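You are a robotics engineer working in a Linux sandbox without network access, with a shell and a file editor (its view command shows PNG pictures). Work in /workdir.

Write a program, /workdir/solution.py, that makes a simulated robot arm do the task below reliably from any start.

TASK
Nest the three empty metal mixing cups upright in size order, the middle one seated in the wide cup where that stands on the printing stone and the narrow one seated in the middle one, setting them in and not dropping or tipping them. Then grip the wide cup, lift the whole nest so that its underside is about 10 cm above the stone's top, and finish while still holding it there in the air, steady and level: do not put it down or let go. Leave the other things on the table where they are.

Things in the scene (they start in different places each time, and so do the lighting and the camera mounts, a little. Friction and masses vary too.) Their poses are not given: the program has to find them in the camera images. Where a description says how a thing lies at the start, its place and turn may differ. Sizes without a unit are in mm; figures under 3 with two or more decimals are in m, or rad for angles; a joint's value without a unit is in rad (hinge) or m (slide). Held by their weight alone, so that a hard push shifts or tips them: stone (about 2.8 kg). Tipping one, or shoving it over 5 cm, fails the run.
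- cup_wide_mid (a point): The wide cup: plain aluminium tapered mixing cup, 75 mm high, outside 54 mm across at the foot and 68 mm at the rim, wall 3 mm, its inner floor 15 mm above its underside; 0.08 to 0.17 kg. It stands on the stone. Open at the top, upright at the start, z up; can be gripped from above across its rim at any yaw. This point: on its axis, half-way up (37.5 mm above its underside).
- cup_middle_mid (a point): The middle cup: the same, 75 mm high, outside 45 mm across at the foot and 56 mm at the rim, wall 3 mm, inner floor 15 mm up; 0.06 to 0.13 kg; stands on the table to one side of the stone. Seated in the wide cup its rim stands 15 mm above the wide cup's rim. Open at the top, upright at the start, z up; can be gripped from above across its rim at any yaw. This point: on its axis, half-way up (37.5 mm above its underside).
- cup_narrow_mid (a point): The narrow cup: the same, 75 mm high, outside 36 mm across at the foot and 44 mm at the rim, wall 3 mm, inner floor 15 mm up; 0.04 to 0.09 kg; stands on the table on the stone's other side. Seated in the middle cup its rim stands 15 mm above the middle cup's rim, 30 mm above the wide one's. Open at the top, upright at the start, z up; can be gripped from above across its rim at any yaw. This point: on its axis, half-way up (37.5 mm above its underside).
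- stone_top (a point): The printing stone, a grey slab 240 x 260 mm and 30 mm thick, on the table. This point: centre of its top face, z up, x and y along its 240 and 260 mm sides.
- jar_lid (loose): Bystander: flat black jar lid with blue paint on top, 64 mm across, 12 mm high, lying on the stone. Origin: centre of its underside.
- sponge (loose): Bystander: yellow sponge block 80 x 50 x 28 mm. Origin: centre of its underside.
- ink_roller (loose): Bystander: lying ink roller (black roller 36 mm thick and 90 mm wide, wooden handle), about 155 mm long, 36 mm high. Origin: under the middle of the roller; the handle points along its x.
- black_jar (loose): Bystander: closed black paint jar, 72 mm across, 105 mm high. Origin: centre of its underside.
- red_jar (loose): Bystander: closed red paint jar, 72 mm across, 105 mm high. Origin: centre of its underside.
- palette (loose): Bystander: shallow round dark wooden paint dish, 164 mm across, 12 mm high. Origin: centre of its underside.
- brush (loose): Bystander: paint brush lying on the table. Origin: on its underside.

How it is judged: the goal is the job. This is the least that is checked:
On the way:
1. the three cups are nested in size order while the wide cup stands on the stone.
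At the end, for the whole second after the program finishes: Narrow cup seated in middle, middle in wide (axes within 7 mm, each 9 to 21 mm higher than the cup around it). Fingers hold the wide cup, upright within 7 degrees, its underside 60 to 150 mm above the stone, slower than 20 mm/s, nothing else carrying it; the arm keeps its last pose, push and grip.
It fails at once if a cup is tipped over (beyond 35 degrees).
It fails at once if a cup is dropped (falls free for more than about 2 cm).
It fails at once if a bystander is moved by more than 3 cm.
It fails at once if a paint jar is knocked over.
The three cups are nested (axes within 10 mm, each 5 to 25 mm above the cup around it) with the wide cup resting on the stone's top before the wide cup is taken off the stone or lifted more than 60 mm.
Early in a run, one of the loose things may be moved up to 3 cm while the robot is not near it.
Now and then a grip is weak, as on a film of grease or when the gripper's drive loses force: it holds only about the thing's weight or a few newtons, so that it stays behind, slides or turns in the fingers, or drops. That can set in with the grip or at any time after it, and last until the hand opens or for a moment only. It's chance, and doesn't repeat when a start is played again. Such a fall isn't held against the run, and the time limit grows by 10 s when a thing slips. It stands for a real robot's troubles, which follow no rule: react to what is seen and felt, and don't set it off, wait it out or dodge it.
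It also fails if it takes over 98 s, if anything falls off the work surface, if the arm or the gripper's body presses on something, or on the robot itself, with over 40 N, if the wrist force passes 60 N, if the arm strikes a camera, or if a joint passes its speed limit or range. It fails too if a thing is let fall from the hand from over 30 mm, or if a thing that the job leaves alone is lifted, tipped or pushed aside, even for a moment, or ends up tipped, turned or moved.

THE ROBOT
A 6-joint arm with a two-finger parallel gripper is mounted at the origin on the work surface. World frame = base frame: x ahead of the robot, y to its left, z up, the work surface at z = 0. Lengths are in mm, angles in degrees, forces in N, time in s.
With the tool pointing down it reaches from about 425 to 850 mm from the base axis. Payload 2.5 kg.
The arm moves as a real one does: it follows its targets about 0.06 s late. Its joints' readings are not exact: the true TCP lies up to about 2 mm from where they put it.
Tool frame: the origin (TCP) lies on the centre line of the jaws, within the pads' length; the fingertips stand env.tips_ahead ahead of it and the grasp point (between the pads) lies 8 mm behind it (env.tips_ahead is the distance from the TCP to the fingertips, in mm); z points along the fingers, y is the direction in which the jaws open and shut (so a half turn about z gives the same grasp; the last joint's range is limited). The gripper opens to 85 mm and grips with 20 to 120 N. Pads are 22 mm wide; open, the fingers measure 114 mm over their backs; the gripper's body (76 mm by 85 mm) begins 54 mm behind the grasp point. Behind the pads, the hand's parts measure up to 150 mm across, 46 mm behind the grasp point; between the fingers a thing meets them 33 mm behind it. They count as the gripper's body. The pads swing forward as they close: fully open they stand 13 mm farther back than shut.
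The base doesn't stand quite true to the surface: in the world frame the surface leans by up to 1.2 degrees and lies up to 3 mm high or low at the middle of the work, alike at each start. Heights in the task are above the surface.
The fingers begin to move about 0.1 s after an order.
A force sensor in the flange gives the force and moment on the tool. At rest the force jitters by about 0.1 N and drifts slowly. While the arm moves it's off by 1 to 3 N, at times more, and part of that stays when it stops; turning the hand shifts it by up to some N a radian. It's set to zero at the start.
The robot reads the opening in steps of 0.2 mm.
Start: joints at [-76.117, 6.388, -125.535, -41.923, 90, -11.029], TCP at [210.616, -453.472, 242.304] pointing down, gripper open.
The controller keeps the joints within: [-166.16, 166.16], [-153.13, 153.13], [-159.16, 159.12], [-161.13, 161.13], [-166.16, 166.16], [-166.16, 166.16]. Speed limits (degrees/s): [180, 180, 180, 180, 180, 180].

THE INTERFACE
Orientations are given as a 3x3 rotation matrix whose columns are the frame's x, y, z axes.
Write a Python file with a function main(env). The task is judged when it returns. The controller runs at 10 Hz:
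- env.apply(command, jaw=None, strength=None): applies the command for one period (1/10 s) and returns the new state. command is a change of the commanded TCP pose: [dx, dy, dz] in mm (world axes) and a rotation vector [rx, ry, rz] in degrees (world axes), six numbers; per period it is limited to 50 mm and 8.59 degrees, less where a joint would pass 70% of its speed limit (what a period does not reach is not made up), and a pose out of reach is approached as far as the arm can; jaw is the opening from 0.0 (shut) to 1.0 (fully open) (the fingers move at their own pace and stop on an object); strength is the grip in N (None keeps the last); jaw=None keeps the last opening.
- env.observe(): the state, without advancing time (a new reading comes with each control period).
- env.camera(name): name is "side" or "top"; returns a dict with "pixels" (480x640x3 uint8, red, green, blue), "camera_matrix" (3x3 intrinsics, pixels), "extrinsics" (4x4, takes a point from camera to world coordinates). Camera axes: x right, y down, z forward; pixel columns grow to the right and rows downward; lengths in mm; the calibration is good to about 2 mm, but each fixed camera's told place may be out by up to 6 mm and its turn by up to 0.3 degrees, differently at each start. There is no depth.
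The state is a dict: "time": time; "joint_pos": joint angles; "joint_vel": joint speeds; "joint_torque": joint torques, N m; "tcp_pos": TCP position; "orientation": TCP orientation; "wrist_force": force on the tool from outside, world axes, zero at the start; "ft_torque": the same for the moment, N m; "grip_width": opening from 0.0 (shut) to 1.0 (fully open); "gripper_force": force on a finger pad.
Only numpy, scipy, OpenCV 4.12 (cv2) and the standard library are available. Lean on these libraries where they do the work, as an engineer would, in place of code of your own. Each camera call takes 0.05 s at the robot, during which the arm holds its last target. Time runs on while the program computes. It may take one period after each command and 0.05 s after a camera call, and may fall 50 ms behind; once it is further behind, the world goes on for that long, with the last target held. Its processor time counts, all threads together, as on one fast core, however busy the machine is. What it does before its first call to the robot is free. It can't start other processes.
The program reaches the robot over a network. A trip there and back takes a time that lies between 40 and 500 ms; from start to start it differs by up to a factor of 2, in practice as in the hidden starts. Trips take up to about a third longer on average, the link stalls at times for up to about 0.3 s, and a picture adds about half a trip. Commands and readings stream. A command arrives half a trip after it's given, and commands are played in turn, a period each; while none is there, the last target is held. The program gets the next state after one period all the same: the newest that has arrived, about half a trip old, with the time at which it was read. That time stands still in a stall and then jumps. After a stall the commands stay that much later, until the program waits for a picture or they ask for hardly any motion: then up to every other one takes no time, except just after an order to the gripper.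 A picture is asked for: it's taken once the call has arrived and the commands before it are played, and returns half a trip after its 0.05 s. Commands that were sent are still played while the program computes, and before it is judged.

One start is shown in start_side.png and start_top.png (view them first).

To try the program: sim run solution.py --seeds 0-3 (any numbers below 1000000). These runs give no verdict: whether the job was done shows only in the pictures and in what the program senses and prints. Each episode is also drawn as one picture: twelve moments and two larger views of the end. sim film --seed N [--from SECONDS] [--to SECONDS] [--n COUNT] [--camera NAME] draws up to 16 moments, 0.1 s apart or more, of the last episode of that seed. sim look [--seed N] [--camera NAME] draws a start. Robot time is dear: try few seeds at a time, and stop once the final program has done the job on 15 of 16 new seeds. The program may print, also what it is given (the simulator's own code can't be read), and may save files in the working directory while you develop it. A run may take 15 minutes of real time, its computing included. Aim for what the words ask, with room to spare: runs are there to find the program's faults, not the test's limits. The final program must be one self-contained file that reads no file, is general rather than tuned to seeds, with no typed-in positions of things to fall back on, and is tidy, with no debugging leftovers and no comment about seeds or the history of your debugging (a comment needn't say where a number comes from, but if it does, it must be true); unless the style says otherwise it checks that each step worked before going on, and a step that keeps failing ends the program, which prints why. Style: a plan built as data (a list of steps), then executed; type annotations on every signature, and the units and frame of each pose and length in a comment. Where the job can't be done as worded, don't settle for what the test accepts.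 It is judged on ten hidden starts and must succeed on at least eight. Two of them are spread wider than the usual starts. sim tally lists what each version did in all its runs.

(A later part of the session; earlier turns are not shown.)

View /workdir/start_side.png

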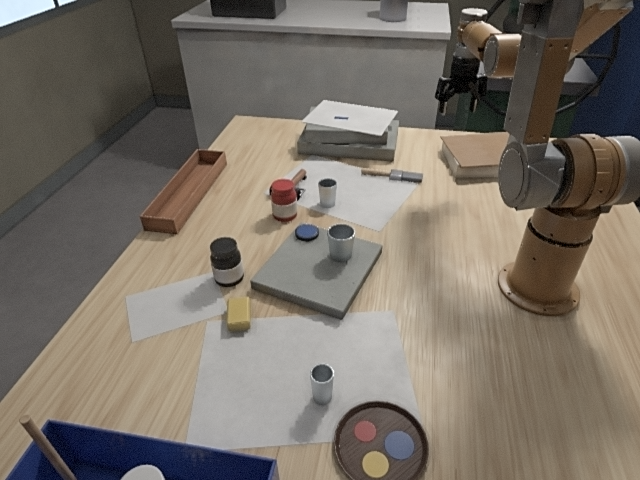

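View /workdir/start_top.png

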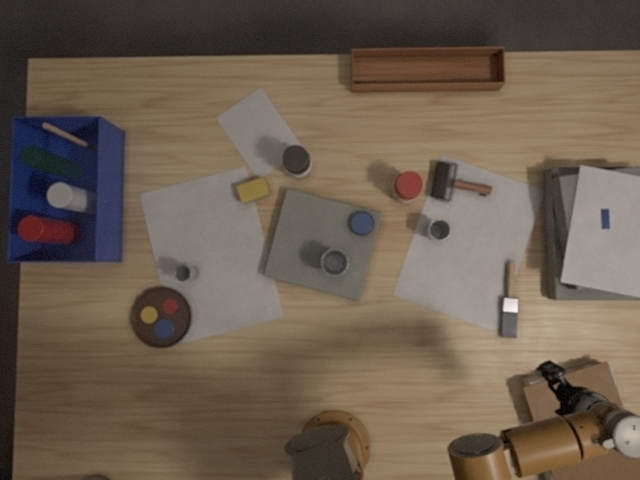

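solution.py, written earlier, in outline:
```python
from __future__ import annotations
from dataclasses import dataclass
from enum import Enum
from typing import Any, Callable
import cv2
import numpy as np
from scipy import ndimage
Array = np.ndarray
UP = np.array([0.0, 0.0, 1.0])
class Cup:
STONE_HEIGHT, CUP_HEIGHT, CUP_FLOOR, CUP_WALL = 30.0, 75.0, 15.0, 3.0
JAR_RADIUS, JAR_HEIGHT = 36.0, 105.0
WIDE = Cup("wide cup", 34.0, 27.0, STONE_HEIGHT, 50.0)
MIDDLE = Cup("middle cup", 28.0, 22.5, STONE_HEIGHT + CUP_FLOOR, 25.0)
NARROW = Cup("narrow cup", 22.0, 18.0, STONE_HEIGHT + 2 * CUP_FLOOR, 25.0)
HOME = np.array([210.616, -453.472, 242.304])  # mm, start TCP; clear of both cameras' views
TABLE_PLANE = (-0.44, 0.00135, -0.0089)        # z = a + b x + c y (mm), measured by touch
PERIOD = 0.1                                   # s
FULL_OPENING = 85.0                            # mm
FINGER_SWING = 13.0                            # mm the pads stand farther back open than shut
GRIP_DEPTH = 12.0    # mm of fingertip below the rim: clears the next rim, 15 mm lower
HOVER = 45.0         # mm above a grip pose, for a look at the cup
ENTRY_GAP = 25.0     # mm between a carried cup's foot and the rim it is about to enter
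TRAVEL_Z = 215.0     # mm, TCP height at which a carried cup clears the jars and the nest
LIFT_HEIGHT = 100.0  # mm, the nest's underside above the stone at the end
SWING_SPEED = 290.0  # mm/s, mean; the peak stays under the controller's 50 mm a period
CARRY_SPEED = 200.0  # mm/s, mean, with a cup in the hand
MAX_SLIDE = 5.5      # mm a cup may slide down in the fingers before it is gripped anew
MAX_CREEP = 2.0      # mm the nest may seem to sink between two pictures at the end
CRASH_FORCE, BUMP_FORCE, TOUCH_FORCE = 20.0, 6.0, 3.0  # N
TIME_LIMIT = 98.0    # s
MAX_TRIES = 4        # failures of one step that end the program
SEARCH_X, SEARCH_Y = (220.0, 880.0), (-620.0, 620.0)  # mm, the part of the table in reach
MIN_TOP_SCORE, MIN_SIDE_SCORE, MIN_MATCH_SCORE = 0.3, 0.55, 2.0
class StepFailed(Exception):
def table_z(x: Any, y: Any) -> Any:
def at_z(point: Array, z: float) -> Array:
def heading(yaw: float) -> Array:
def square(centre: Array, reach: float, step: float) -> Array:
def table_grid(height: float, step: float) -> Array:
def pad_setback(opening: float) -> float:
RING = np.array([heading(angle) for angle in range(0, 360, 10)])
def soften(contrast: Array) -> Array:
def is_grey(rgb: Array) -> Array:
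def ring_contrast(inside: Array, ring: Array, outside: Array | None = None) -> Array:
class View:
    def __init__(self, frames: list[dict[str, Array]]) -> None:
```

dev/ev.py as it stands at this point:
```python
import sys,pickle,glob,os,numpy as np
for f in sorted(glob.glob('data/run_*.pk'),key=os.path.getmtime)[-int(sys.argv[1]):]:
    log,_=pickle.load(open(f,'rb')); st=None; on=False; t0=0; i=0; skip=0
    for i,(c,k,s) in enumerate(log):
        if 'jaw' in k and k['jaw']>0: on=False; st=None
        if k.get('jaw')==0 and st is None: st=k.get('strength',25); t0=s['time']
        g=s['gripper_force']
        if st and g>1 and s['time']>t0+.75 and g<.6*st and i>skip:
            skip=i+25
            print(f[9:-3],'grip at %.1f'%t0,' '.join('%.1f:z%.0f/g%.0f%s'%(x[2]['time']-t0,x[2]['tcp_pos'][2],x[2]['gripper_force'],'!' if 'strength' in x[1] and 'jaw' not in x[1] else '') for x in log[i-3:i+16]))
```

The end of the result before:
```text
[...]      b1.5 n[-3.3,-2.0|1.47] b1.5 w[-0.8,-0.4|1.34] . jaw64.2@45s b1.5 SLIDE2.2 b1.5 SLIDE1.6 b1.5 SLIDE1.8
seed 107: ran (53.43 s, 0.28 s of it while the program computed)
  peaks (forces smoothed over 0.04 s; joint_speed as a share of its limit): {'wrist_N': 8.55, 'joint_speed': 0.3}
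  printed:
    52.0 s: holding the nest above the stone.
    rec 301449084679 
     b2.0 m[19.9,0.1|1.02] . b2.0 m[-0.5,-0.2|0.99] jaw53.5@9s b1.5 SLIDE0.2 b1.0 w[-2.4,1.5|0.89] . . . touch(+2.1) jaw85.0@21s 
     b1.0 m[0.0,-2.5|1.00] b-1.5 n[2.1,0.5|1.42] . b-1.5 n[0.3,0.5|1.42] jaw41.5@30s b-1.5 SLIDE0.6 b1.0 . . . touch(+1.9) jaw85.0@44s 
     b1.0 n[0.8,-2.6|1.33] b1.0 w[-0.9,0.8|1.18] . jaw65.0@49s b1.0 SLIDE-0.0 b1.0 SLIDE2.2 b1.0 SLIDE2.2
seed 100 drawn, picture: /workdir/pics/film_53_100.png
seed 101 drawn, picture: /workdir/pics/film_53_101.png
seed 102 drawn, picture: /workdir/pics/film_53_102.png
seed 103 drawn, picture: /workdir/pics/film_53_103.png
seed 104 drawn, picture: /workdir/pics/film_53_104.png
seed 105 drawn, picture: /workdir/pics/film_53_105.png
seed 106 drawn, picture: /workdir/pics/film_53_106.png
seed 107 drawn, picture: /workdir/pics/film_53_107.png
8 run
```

```bash
cd /workdir; cat > dev/fin.py <<'E'
import sys,pickle,glob,os,numpy as np,cv2
sys.path.insert(0,'/workdir'); import solution as S
A=[];B=[]
for f in sorted(glob.glob('data/run_*.pk'),key=os.path.getmtime)[-8:]:
    log,pics=pickle.load(open(f,'rb')); n,q,st=pics[-1]; v=S.View([q]); t=st['tcp_pos']
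    c=v.project(t-[0,0,25]); im=cv2.resize(cv2.getRectSubPix(q['pixels'],(60,80),tuple(map(float,c))),None,fx=4,fy=4,interpolation=cv2.INTER_CUBIC)
    A.append(im); d=cv2.absdiff(q['pixels'],pics[2][1]['pixels'])[130:480,120:500]; B.append(cv2.resize(cv2.convertScaleAbs(d,alpha=2.5),(480,442)))
    print(f,'underside above stone %.1f'%(t[2]-(11-S.pad_setback(68)-12)-75-30-S.table_z(*t[:2])),'Fz %.1f g %.0f'%(st['wrist_force'][2],st['gripper_force']))
cv2.imwrite('pics/fin.png',np.vstack([np.hstack(A),np.hstack(B[:4]),np.hstack(B[4:])])[...,::-1])
E
python3 dev/fin.py; sed -n '72,262p;640,760p' solution.py; awk 'length>110' solution.py
```

View /workdir/pics/fin.png

```text
data/run_226399108532.pk underside above stone 99.9 Fz -4.1 g 54
data/run_226258249260.pk underside above stone 99.9 Fz -2.7 g 56
data/run_226257772710.pk underside above stone 100.0 Fz -3.0 g 56
data/run_226474377867.pk underside above stone 100.0 Fz -2.4 g 55
data/run_292987709653.pk underside above stone 100.0 Fz -2.6 g 56
data/run_290104776885.pk underside above stone 100.0 Fz -2.6 g 55
data/run_301449084679.pk underside above stone 100.1 Fz -2.7 g 56
data/run_291293409744.pk underside above stone 99.9 Fz -2.6 g 55

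# ------------------------------------------------------------------------------ geometry

def table_z(x: Any, y: Any) -> Any:
    """World z (mm) of the table's surface at world x, y (mm)."""
    return TABLE_PLANE[0] + TABLE_PLANE[1] * x + TABLE_PLANE[2] * y


def at_z(point: Array, z: float) -> Array:
    """The point (mm) moved to the world height z (mm)."""
    return np.array([point[0], point[1], z])


def heading(yaw: float) -> Array:
    """Horizontal unit vector of a yaw (degrees)."""
    return np.array([np.cos(np.radians(yaw)), np.sin(np.radians(yaw)), 0.0])


def square(centre: Array, reach: float, step: float) -> Array:
    """A horizontal grid of points (N x 3, mm) up to `reach` mm to each side of `centre`."""
    ticks = np.arange(-reach, reach + step / 2, step)
    return centre + np.stack(np.meshgrid(ticks, ticks, [0.0]), axis=-1).reshape(-1, 3)


def table_grid(height: float, step: float) -> Array:
    """A grid (rows x columns x 3, mm) over the search area, `height` mm above the table."""
    x, y = np.meshgrid(np.arange(*SEARCH_X, step), np.arange(*SEARCH_Y, step))
    return np.stack([x, y, table_z(x, y) + height], axis=-1)


def pad_setback(opening: float) -> float:
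    """How far (mm, tool frame) the pads stand behind their shut place at an opening (mm)."""
    return FINGER_SWING * (opening / FULL_OPENING) ** 2.5


# ------------------------------------------------------------------------------ vision

RING = np.array([heading(angle) for angle in range(0, 360, 10)])


def soften(contrast: Array) -> Array:
    """Squash a log-brightness contrast into -1..1, so that one glint cannot win a match."""
    return contrast / (np.abs(contrast) + 0.1)


def is_grey(rgb: Array) -> Array:
    """Whether colours (..., 3) are near enough to neutral to be metal, stone or paper."""
    return np.ptp(rgb, axis=-1) < 0.27 * rgb.max(axis=-1)


def ring_contrast(inside: Array, ring: Array, outside: Array | None = None) -> Array:
    """How well log-brightnesses fit a bright ring round a darker inside, on any background."""
    bonus = 0.0 if outside is None else 0.5 * soften(np.maximum(ring - outside, 0.0))
    return soften(ring - inside) + bonus


class View:
    """A calibrated picture: the mean of some frames from one camera."""

    def __init__(self, frames: list[dict[str, Array]]) -> None:
        self.rgb = np.mean([frame["pixels"] for frame in frames], axis=0, dtype=np.float32)
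        self.log_rgb = np.log(self.rgb + 10)
        self.log_grey = np.log(self.rgb.mean(axis=2) + 10)
        self.brightness = float(np.median(self.rgb[160:].mean(axis=2)))
        pose = frames[0]["extrinsics"]
        self.eye = pose[:3, 3]  # mm
        self.matrix = frames[0]["camera_matrix"] @ np.linalg.inv(pose)[:3]

    def project(self, points: Array) -> Array:
        """Pixels (column, row) of world points (mm)."""
        rays = points @ self.matrix[:, :3].T + self.matrix[:, 3]
        return (rays[..., :2] / rays[..., 2:]).astype(np.float32)

    @staticmethod
    def sample(image: Array, pixels: Array) -> Array:
        """The image's values at a 2-D array of pixels."""
        return cv2.remap(image, pixels.astype(np.float32), None, cv2.INTER_LINEAR,
                         borderMode=cv2.BORDER_REPLICATE)

    def axes(self, point: Array) -> tuple[Array, Array]:
        """Horizontal unit vectors along and across the line of sight to a point (mm)."""
        along = at_z(point - self.eye, 0.0)
        along /= np.linalg.norm(along)
        return along, np.cross(UP, along)

    def colour(self, points: Array) -> Array:
        """Mean red, green and blue at world points (N x 3, mm)."""
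        return self.sample(self.rgb, self.project(points[None])).mean(axis=(0, 1))

    def front_colour(self, centre: Array, radius: float, depths: tuple[float, float]) -> Array:
        """Mean colour of a round thing's near wall between two depths (mm) below its top's centre."""
        front = centre - self.axes(centre)[0] * radius
        return self.colour(front - np.outer(np.linspace(*depths, 8), UP))

    def rim_contrast(self, cup: Cup, centres: Array, offset: float) -> Array:
        """How well rims at `centres` (N x 3, mm) show as a bright ring, at each point of RING.

        The ring is compared with what lies `offset` pixels to either side of it.
        """
        pixels = self.project(centres[:, None] + RING * (cup.rim_radius - CUP_WALL / 2))
        outline = pixels[len(pixels) // 2]
        tangent = np.roll(outline, -1, axis=0) - np.roll(outline, 1, axis=0)
        outward = np.stack([-tangent[:, 1], tangent[:, 0]], axis=1)
        outward *= offset / np.linalg.norm(outward, axis=1, keepdims=True)
        return ring_contrast(*(self.sample(self.log_grey, pixels + side * outward) for side in (-1, 0, 1)))

    def outline_score(self, cup: Cup, centres: Array) -> Array:
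        """How well the flanks and foot of cups with rims at `centres` (N x 3, mm) show as edges."""
        along, across = self.axes(centres.mean(axis=0))
        share = np.linspace(0.15, 0.9, 10)[:, None]
        radius = cup.rim_radius + (cup.foot_radius - cup.rim_radius) * share
        arc = np.linspace(-0.9, 0.9, 10)[:, None]
        foot = cup.foot_radius * (across * np.sin(arc) - along * np.cos(arc)) - CUP_HEIGHT * UP
        edges = [(side * across * radius - share * CUP_HEIGHT * UP, (0.8, 0.0)) for side in (-1, 1)]
        scores = []
        for points, normal in edges + [(foot, (0.0, 0.8))]:
            pixels = self.project(centres[:, None] + points)
            jump = self.sample(self.log_rgb, pixels + normal) - self.sample(self.log_rgb, pixels - normal)
            scores.append(soften(np.sqrt((jump ** 2).mean(axis=-1))).mean(axis=1))
        return np.mean(scores, axis=0)


def best_point(score: Callable[[Array], Array], guess: Array, reach: float) -> tuple[Array, float]:
    """The best-scoring point (mm) at the height of `guess` and within `reach` mm, and its score."""
    for span, step in ((reach, 1.5), (1.5, 0.25)):
        points = square(guess, span, step)
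        scores = score(points)
        guess = points[scores.argmax()]
    return guess, float(scores.max())


def fit_from_top(top: View, cup: Cup, guess: Array, reach: float) -> tuple[Array, float]:
    """The cup's rim centre (mm) as the top camera places it, and the match's score."""
    return best_point(lambda points: top.rim_contrast(cup, points, 2.2).mean(axis=1), guess, reach)


class Stance(Enum):
    """How a cup stands, which decides what the side camera sees of it."""
    ALONE = "its rim and its outline"
    FILLED = "the near half of its rim and its outline"
    INSIDE = "its rim only"


def side_score(side: View, cup: Cup, stance: Stance, centres: Array) -> Array:
    """How well cups with rims at `centres` (N x 3, mm) match the side picture."""
    rim = side.rim_contrast(cup, centres, 1.6)
    if stance is Stance.INSIDE:
        return 1.6 * rim.mean(axis=1)
    if stance is Stance.FILLED:
        rim = rim[:, RING @ side.axes(centres[0])[0] < 0.1]
    return rim.mean(axis=1) + side.outline_score(cup, centres)


def fit_from_side(side: View, cup: Cup, stance: Stance, guess: Array, reach: float) -> tuple[Array, float]:
    """The cup's rim centre (mm) as the side camera places it, and the match's score."""
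    def score(points: Array) -> Array:
        unmoved = np.linalg.norm(points - guess, axis=1) < 10.0  # settles a near tie
        return side_score(side, cup, stance, points) + 0.1 * unmoved
    return best_point(score, guess, reach)


def hand_offset(side: View, tcp: Array) -> float | None:
    """How far (mm, across the line of sight) the hand's mirror axis shows from the TCP (mm).

    The jaws must lie across the line of sight. None if the hand shows no clear symmetry.
    """
    step = 0.5  # mm
    across = np.arange(-104.0, 104.1, step)[None, :, None] * side.axes(tcp)[1]
    above = np.arange(10.0, 80.0, 2.0)[:, None, None] * UP
    strip = side.sample(side.log_grey, side.project(tcp + across + above))
    edges = soften((strip[:, 6:] - strip[:, :-6]) / 3)
    shifts, linkage = np.arange(-40, 41), np.arange(30, 160)  # in steps
    axes = edges.shape[1] // 2 + shifts[:, None]
    left, right = edges[:, axes + linkage], edges[:, axes - linkage]
    symmetry = -2 * (left * right).sum(axis=(0, 2)) / (left ** 2 + right ** 2).sum(axis=(0, 2))
    return step * float(shifts[symmetry.argmax()]) if symmetry.max() > 0.3 else None


def round_patches(top: View, height: float, radii: tuple[float, ...], count: int) -> list[Array]:
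    """The places (mm), `height` mm above the table, that look most like dark discs from above.

    `radii` (mm) lie inside the disc, on the brighter ring round it and, if a third is given,
    outside that ring. The green channel is used, in which red is as dark as black.
    """
    step = 2.0  # mm
    grid = table_grid(height, step)
    plan = top.sample(top.log_rgb[..., 1].copy(), top.project(grid))
    rows, columns = plan.shape
    middle = np.array([columns - 1, rows - 1]) / 2
    votes = np.zeros_like(plan)
    for direction in RING[::2, :2]:
        self.arm.move(self.gripped_at + 15.0 * UP, 30.0)
        if self.slide(cup) > MAX_SLIDE and self.is_facing():
            raise StepFailed(f"the {cup.name} slid in the fingers")

    def seat(self, cup: Cup, host: Cup) -> None:
        """Carry the held cup to its host, line the two up, set it on the host's floor, let go."""
        arm = self.arm

        def seat_point() -> Array:
            return self.rim(host) + CUP_FLOOR * UP + self.tcp_above_rim(cup)

        depth = CUP_HEIGHT - CUP_FLOOR  # mm from entering the host to standing in it
        arm.rise(CARRY_SPEED)
        arm.committed = True
        self.travel(seat_point(), CARRY_SPEED)
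        arm.move(seat_point() + (depth + ENTRY_GAP) * UP, 100.0)
        self.look_from_side()
        if self.stance(host) is Stance.ALONE:  # a nested host stands where the hand put it
            self.update(host)
        seat = seat_point()
        arm.move(seat + (depth + GRIP_DEPTH + 2.0) * UP, 60.0)
        if arm.descend(seat[2] + depth - 5.0, 12.0, BUMP_FORCE):
            raise StepFailed(f"the {cup.name} caught on the rim of the {host.name}")
        if arm.descend(seat[2] + GRIP_DEPTH + 2.0, 25.0, BUMP_FORCE):
            raise StepFailed(f"the {cup.name} jammed in the {host.name}")
        self.set_down(seat[2])
        arm.move(arm.target + HOVER * UP, 100.0)
        expected = self.places[host].from_side + CUP_FLOOR * UP
        self.places[cup] = Place(cup.nest_level, expected, self.places[host].range_fix)
        self.look_from_side()
        if np.linalg.norm(self.sight(cup, Stance.INSIDE, expected, 18.0) - expected) > 9.0:
            raise StepFailed(f"the {cup.name} is not seated in the {host.name}")

    def set_down(self, z: float) -> None:
        """Lower the held cup until it stands, which is due at TCP height z (mm), and let go."""
        if not self.arm.descend(z + 3.0, 8.0, TOUCH_FORCE):
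            self.arm.descend(z - 2.0, 4.0, TOUCH_FORCE)
        self.arm.release()

    def hold_up(self, cup: Cup) -> None:
        """Raise the held cup to the final height and see that it hangs there steadily."""
        arm = self.arm
        arm.move(self.gripped_at + LIFT_HEIGHT * UP, 60.0)
        slide = self.slide(cup)
        arm.wait(0.4)
        creep = self.slide(cup, slide, 3.0) - slide
        time_for_another_try = arm.state["time"] < TIME_LIMIT - 18.0
        if (slide > MAX_SLIDE or creep > MAX_CREEP) and self.is_facing() and time_for_another_try:
            raise StepFailed(f"the {cup.name} slid in the fingers")
        arm.settle()

    def recover(self) -> None:
        """Put back whatever is still in the hand. If nothing was, clear the view for a survey."""
        arm = self.arm
        arm.committed = True
        if arm.held is None:
            self.surveyed = False
            arm.wait(0.6)  # for the jaws to stop: they may yet catch an inner cup
        if arm.held is not None or 30.0 < arm.width < 75.0:
            if np.linalg.norm((arm.target - self.gripped_at)[:2]) > 5.0:
                self.travel(self.gripped_at, CARRY_SPEED)
                arm.move(arm.target, 200.0, self.clear_yaw(self.gripped_at))
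            early = 2 * CUP_FLOOR + 2.0 if arm.held is None else GRIP_DEPTH + 2.0  # mm it may land early
            arm.move(at_z(self.gripped_at, min(arm.target[2], self.gripped_at[2] + early)), 150.0)
            self.set_down(self.gripped_at[2])
        arm.move(arm.target + HOVER * UP, 150.0)  # before opening: shut fingers may be in a cup's mouth
        arm.release()
        if not self.surveyed:
            arm.rise(SWING_SPEED)
            arm.move(HOME, SWING_SPEED, self.home_yaw)
            arm.settle()


# ------------------------------------------------------------------------------ the plan

@dataclass(frozen=True)
class Step:
    name: str
    action: Callable[..., None]       # a method of Job; raises StepFailed if a check fails
    cups: tuple[Cup, ...] = ()        # its arguments
    unless_nested: Cup | None = None  # the step is skipped once this cup is in the nest


PLAN = [
    Step("find the cups", Job.survey),
    Step("pick up the middle cup", Job.pick, (MIDDLE,), unless_nested=MIDDLE),
    Step("seat the middle cup", Job.seat, (MIDDLE, WIDE), unless_nested=MIDDLE),
    Step("pick up the narrow cup", Job.pick, (NARROW,), unless_nested=NARROW),
    Step("seat the narrow cup", Job.seat, (NARROW, MIDDLE), unless_nested=NARROW),
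    Step("pick up the nest", Job.pick, (WIDE,)),
    Step("hold the nest up", Job.hold_up, (WIDE,)),
]
RECOVERY = Step("get ready for another try", Job.recover)


def main(env: Any) -> None:
    """Execute the plan. After a failed step, recover and go through the plan again."""
    job, pending, failures = Job(env), list(PLAN), []
    while pending:
        step = pending.pop(0)
        if step.unless_nested is not None and job.is_nested(step.unless_nested):
            continue
        try:
            step.action(job, *step.cups)
        except StepFailed as failure:
            print(f"{job.arm.state['time']:.1f} s: could not {step.name}: {failure}")
            failures.append(step)
            if failures.count(step) >= MAX_TRIES:
                print(f"Giving up: this step has failed {MAX_TRIES} times.")
                return
            pending = [RECOVERY, *PLAN]
    print(f"{job.arm.state['time']:.1f} s: holding the nest above the stone.")
```

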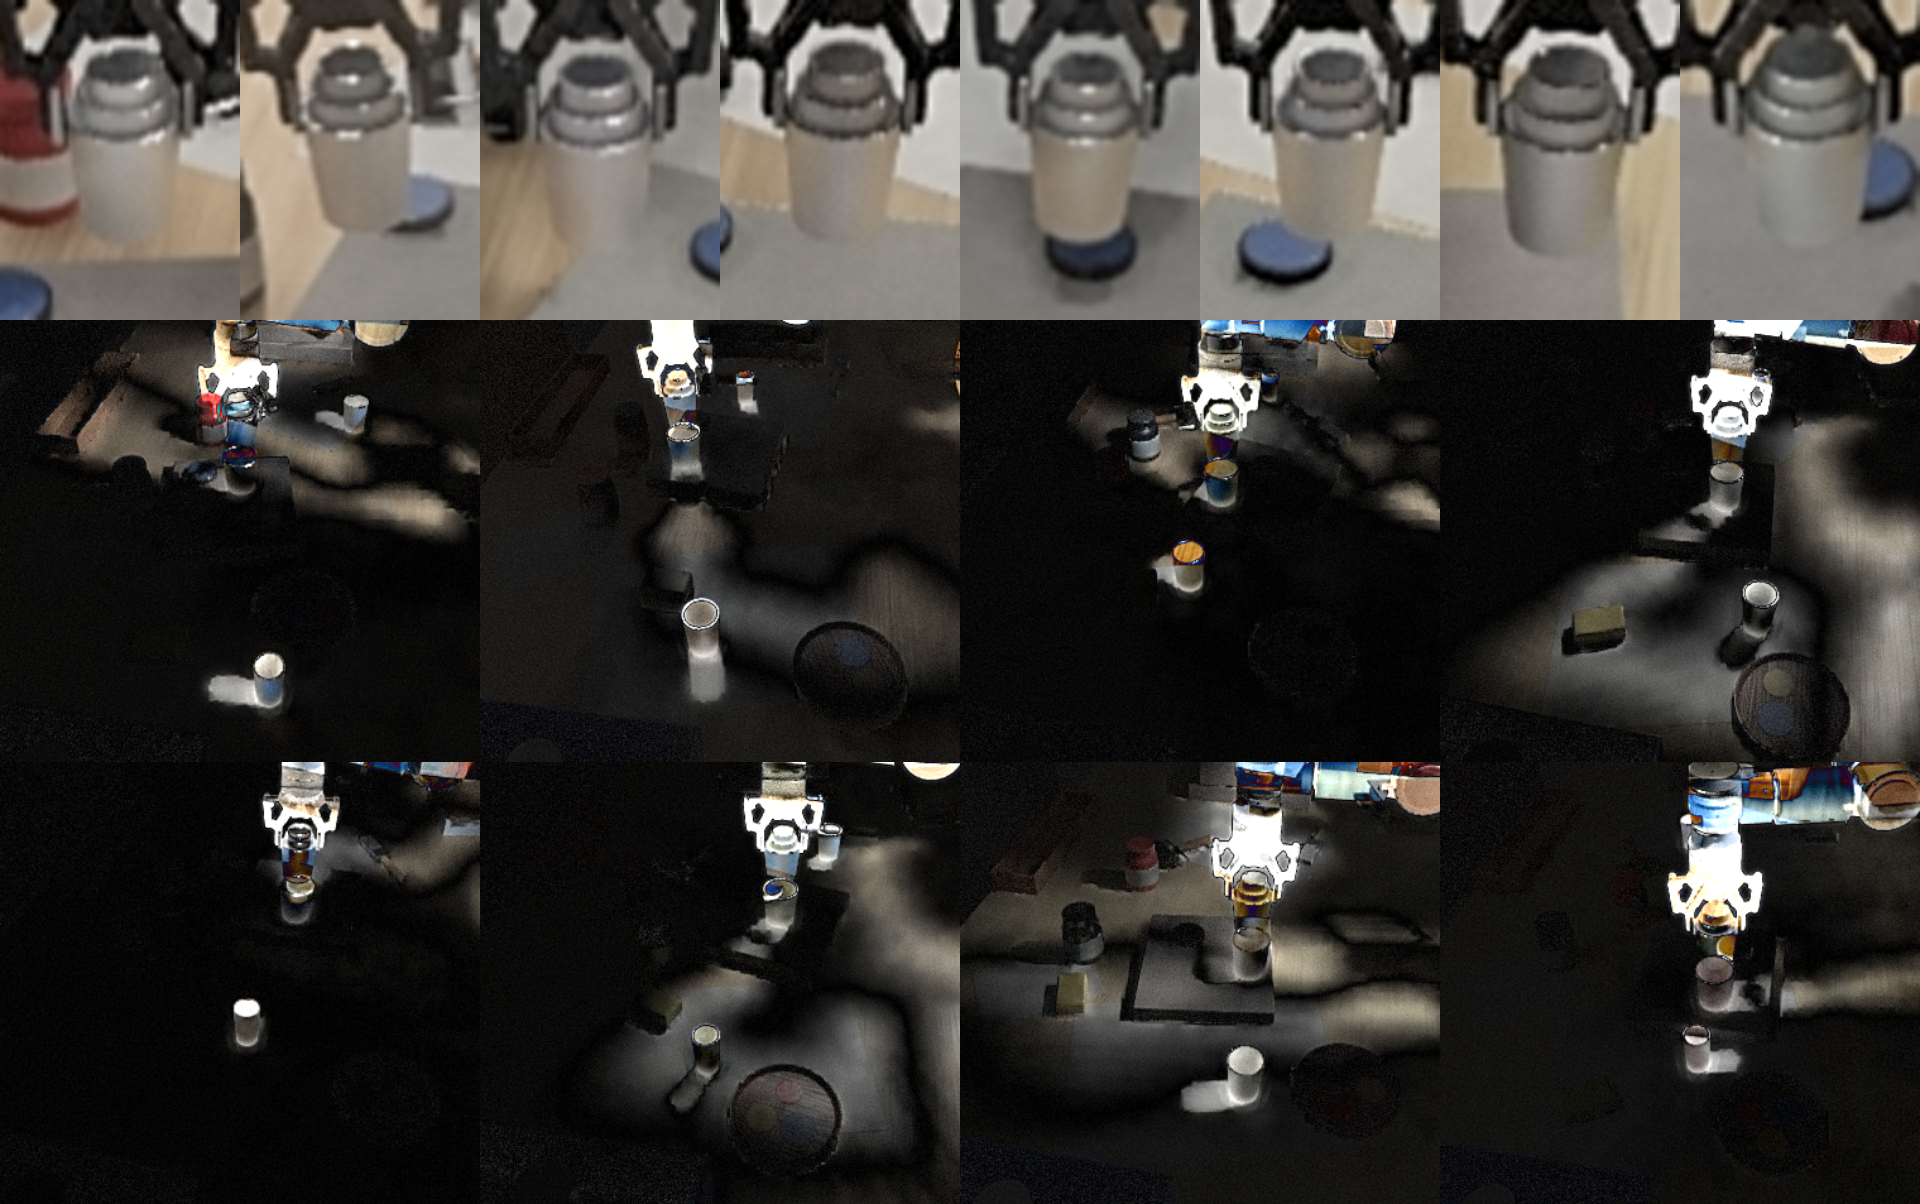

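```bash
cd /workdir; sim run solution.py --seeds 200-207; python3 - <<'E'
import cv2,glob,numpy as np
fs=sorted(glob.glob('pics/film_*_20[0-7].png'),key=lambda f:f[-7:]); A=[]
for f in fs:
    im=cv2.imread(f); A.append(cv2.resize(im[675+60:675+400,720:1080],None,fx=1.35,fy=1.35,interpolation=cv2.INTER_CUBIC))
cv2.imwrite('pics/fin2.png',np.vstack([np.hstack(A[:4]),np.hstack(A[4:])]))
E
sim tally
```

View /workdir/pics/fin2.png

```text
seed 200: ran (54.22 s, 0.3 s of it while the program computed)
  peaks (forces smoothed over 0.04 s; joint_speed as a share of its limit): {'wrist_N': 10.2, 'joint_speed': 0.26}
  printed:
    52.8 s: holding the nest above the stone.
seed 201: ran (50.61 s, 0.26 s of it while the program computed)
  peaks (forces smoothed over 0.04 s; joint_speed as a share of its limit): {'wrist_N': 8.36, 'joint_speed': 0.28}
  printed:
    49.2 s: holding the nest above the stone.
seed 202: ran (51.88 s, 0.31 s of it while the program computed)
  peaks (forces smoothed over 0.04 s; joint_speed as a share of its limit): {'wrist_N': 9.39, 'joint_speed': 0.3}
  printed:
    50.5 s: holding the nest above the stone.
seed 203: ran (55.4 s, 0.25 s of it while the program computed)
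  peaks (forces smoothed over 0.04 s; joint_speed as a share of its limit): {'wrist_N': 9.95, 'joint_speed': 0.24}
  printed:
    54.0 s: holding the nest above the stone.
seed 204: ran (52.05 s, 0.26 s of it while the program computed)
  peaks (forces smoothed over 0.04 s; joint_speed as a share of its limit): {'wrist_N': 7.53, 'joint_speed': 0.34}
  printed:
    50.7 s: holding the nest above the stone.
seed 205: ran (53.86 s, 0.24 s of it while the program computed)
  peaks (forces smoothed over 0.04 s; joint_speed as a share of its limit): {'wrist_N': 10.65, 'joint_speed': 0.28}
  printed:
    52.5 s: holding the nest above the stone.
seed 206: ran (36.73 s, 0.93 s of it while the program computed)
  peaks (forces smoothed over 0.04 s; joint_speed as a share of its limit): {'wrist_N': 7.86, 'joint_speed': 0.3}
  printed:
    0.8 s: could not find the cups: the wide cup is not seen standing upright
    4.1 s: could not find the cups: the wide cup is not seen standing upright
    27.6 s: could not seat the middle cup: the middle cup is not seen where it should be
    31.9 s: could not find the cups: the middle cup is not seen standing upright
    35.2 s: could not find the cups: the middle cup is not seen standing upright
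    Giving up: this step has failed 4 times.
seed 207: ran (50.38 s, 0.23 s of it while the program computed)
  peaks (forces smoothed over 0.04 s; joint_speed as a share of its limit): {'wrist_N': 11.56, 'joint_speed': 0.33}
  printed:
    49.0 s: holding the nest above the stone.
seed 200 drawn, picture: /workdir/pics/film_61_200.png
seed 201 drawn, picture: /workdir/pics/film_61_201.png
seed 202 drawn, picture: /workdir/pics/film_61_202.png
seed 203 drawn, picture: /workdir/pics/film_61_203.png
seed 204 drawn, picture: /workdir/pics/film_61_204.png
seed 205 drawn, picture: /workdir/pics/film_61_205.png
seed 206 drawn, picture: /workdir/pics/film_61_206.png
seed 207 drawn, picture: /workdir/pics/film_61_207.png
8 run
versions 1-3: 18 runs
version 4, dev/exp2.py: 1 runs, on seeds 3; peak wrist force 10 N, highest fall 0 mm, largest shift of a thing to be left alone 0 mm
version 5, dev/rec.py: 4 runs, on seeds 20-23; peak wrist force 12 N, highest fall 0 mm, largest shift of a thing to be left alone 0 mm
version 6, dev/rec.py: 8 runs, on seeds 4-11; peak wrist force 15 N, highest fall 0 mm, largest shift of a thing to be left alone 0 mm
version 7, dev/rec.py: 8 runs, on seeds 30-37; peak wrist force 14 N, highest fall 0 mm, largest shift of a thing to be left alone 0 mm
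version 8, dev/inj1.py: 1 runs, on seeds 40; peak wrist force 12 N, highest fall 31 mm, largest shift of a thing to be left alone 0 mm
version 9, dev/inj2.py: 1 runs, on seeds 41; peak wrist force 9 N, highest fall 42 mm, largest shift of a thing to be left alone 0 mm
version 10, dev/inj3.py: 1 runs, on seeds 42; peak wrist force 22 N, highest fall 7 mm, largest shift of a thing to be left alone 0 mm
version 11, dev/inj4.py: 1 runs, on seeds 43; peak wrist force 9 N, highest fall 52 mm, largest shift of a thing to be left alone 0 mm
version 12, dev/inj2.py: 1 runs, on seeds 41; peak wrist force 14 N, highest fall 6 mm, largest shift of a thing to be left alone 0 mm
version 13, dev/inj1.py: 1 runs, on seeds 40; peak wrist force 7 N, highest fall 23 mm, largest shift of a thing to be left alone 0 mm
version 14, dev/rec.py: 8 runs, on seeds 100-107; peak wrist force 11 N, highest fall 0 mm, largest shift of a thing to be left alone 0 mm
version 15, solution.py as it stands: 8 runs, on seeds 200-207; peak wrist force 12 N, highest fall 10 mm, largest shift of a thing to be left alone 0 mm
```

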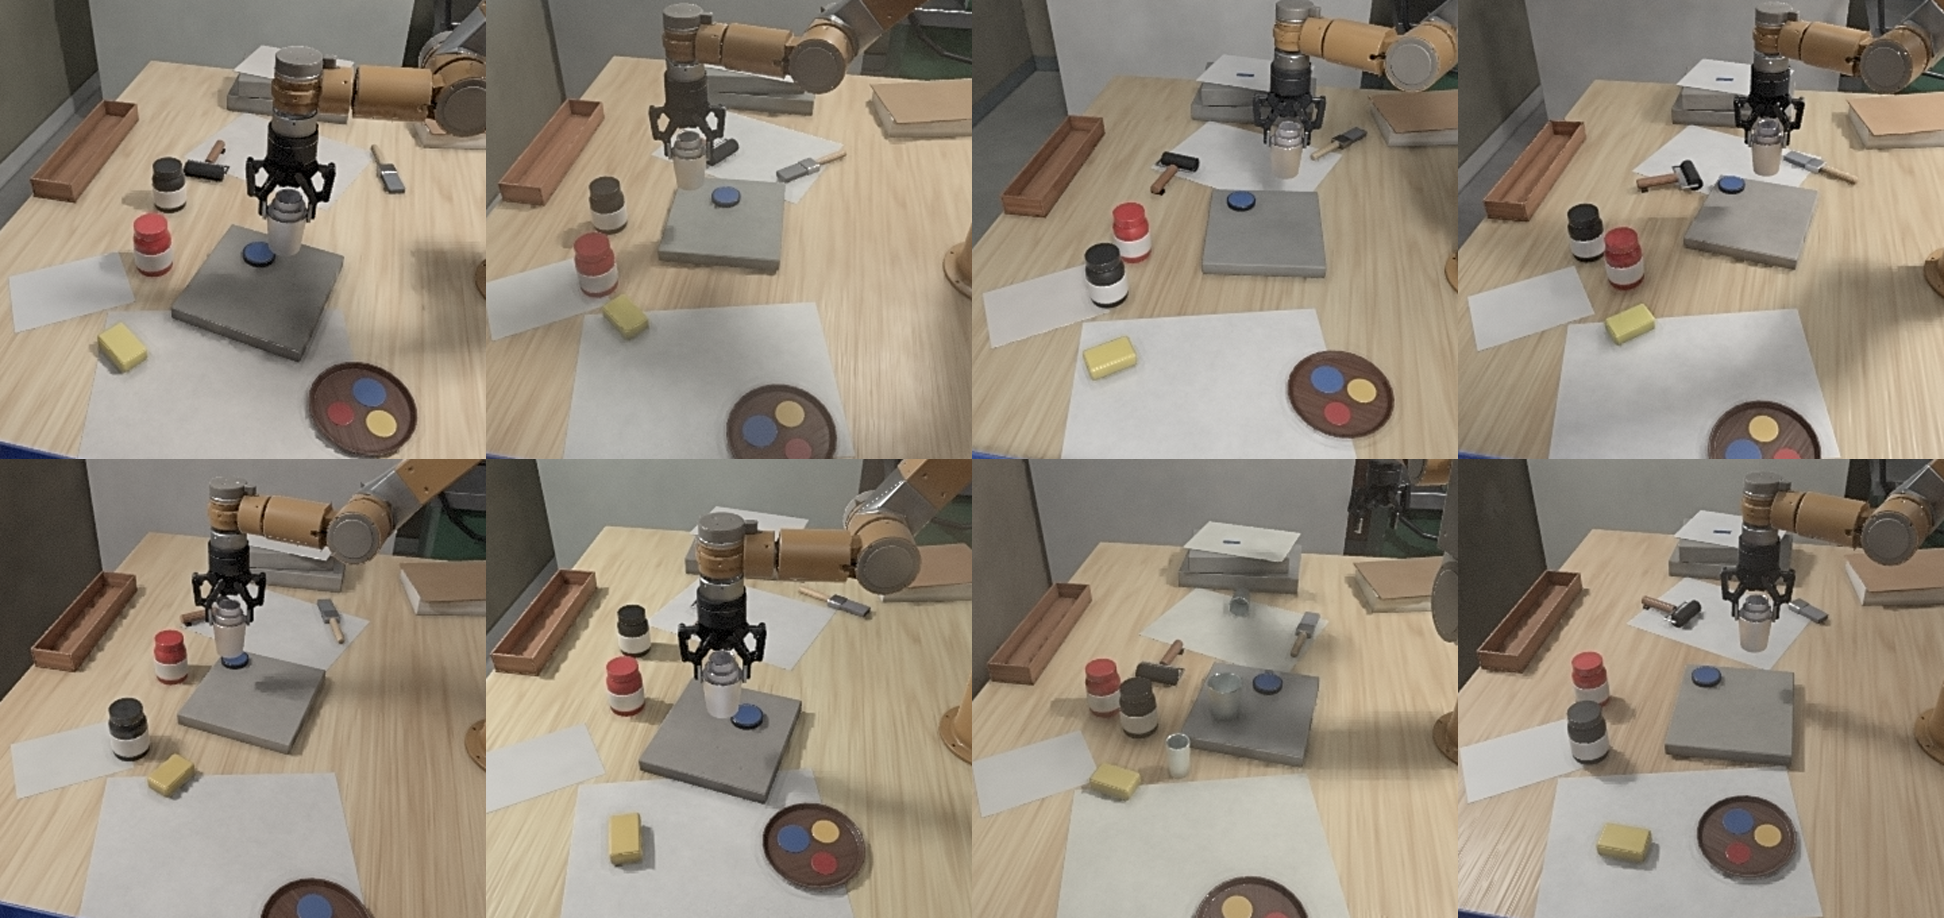

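View /workdir/pics/film_61_206.png

```bash
cd /workdir; python3 - <<'E'
import ast
t=ast.parse(open('solution.py').read())
print([f.name for f in ast.walk(t) if isinstance(f,ast.FunctionDef) and (f.returns is None or any(a.annotation is None and a.arg!='self' for a in f.args.args))])
E
grep -niE "seed|open\(|pickle|debug" solution.py; head -n $(wc -l < solution.py) dev/rec.py | cmp - solution.py && echo same
```

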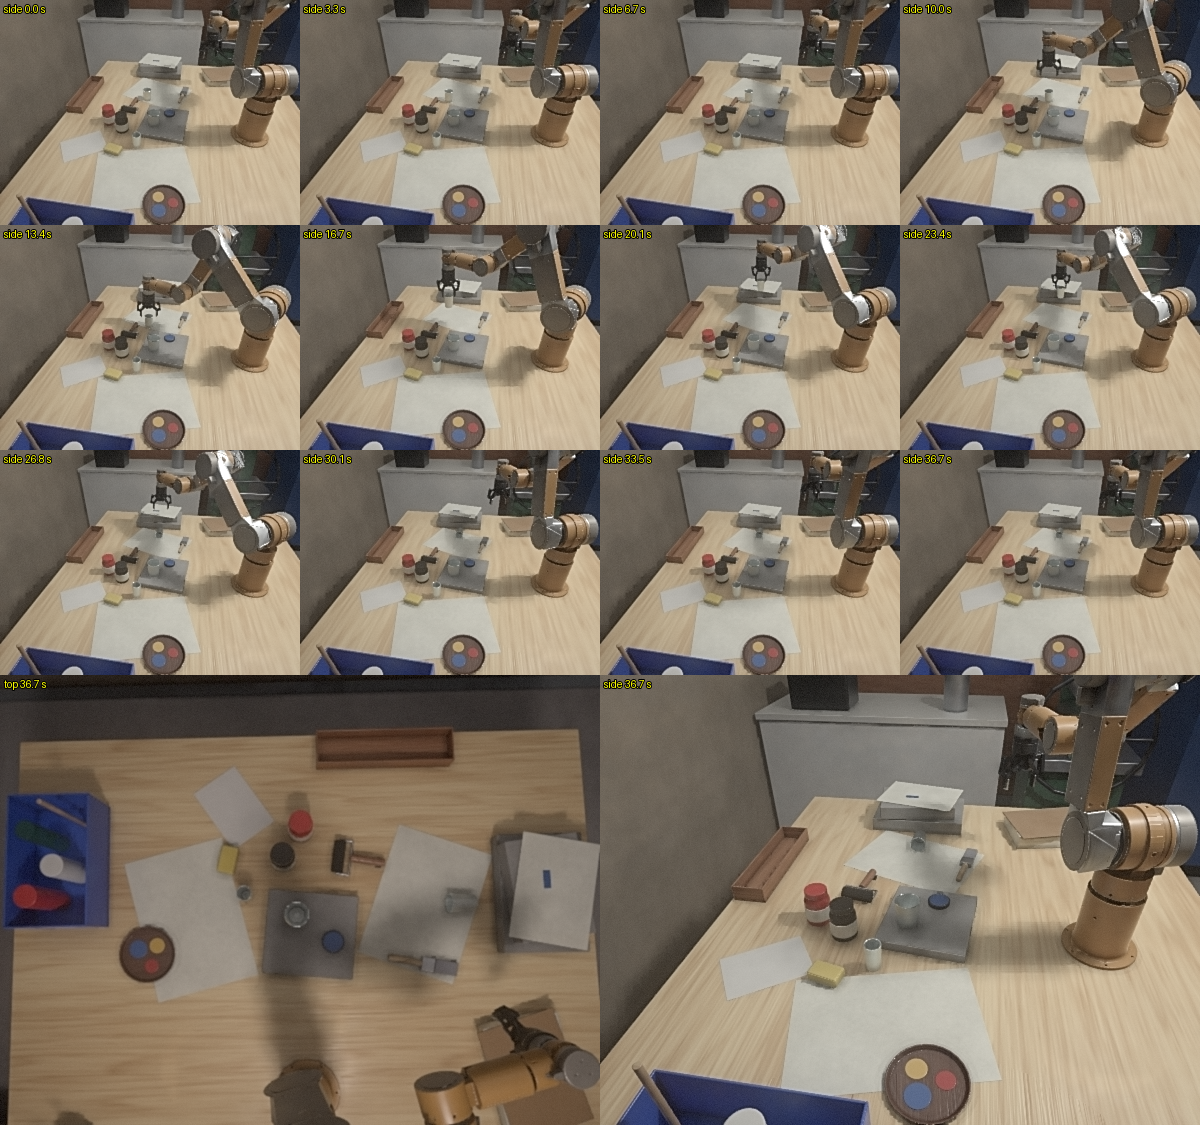

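```text
[]
same
```

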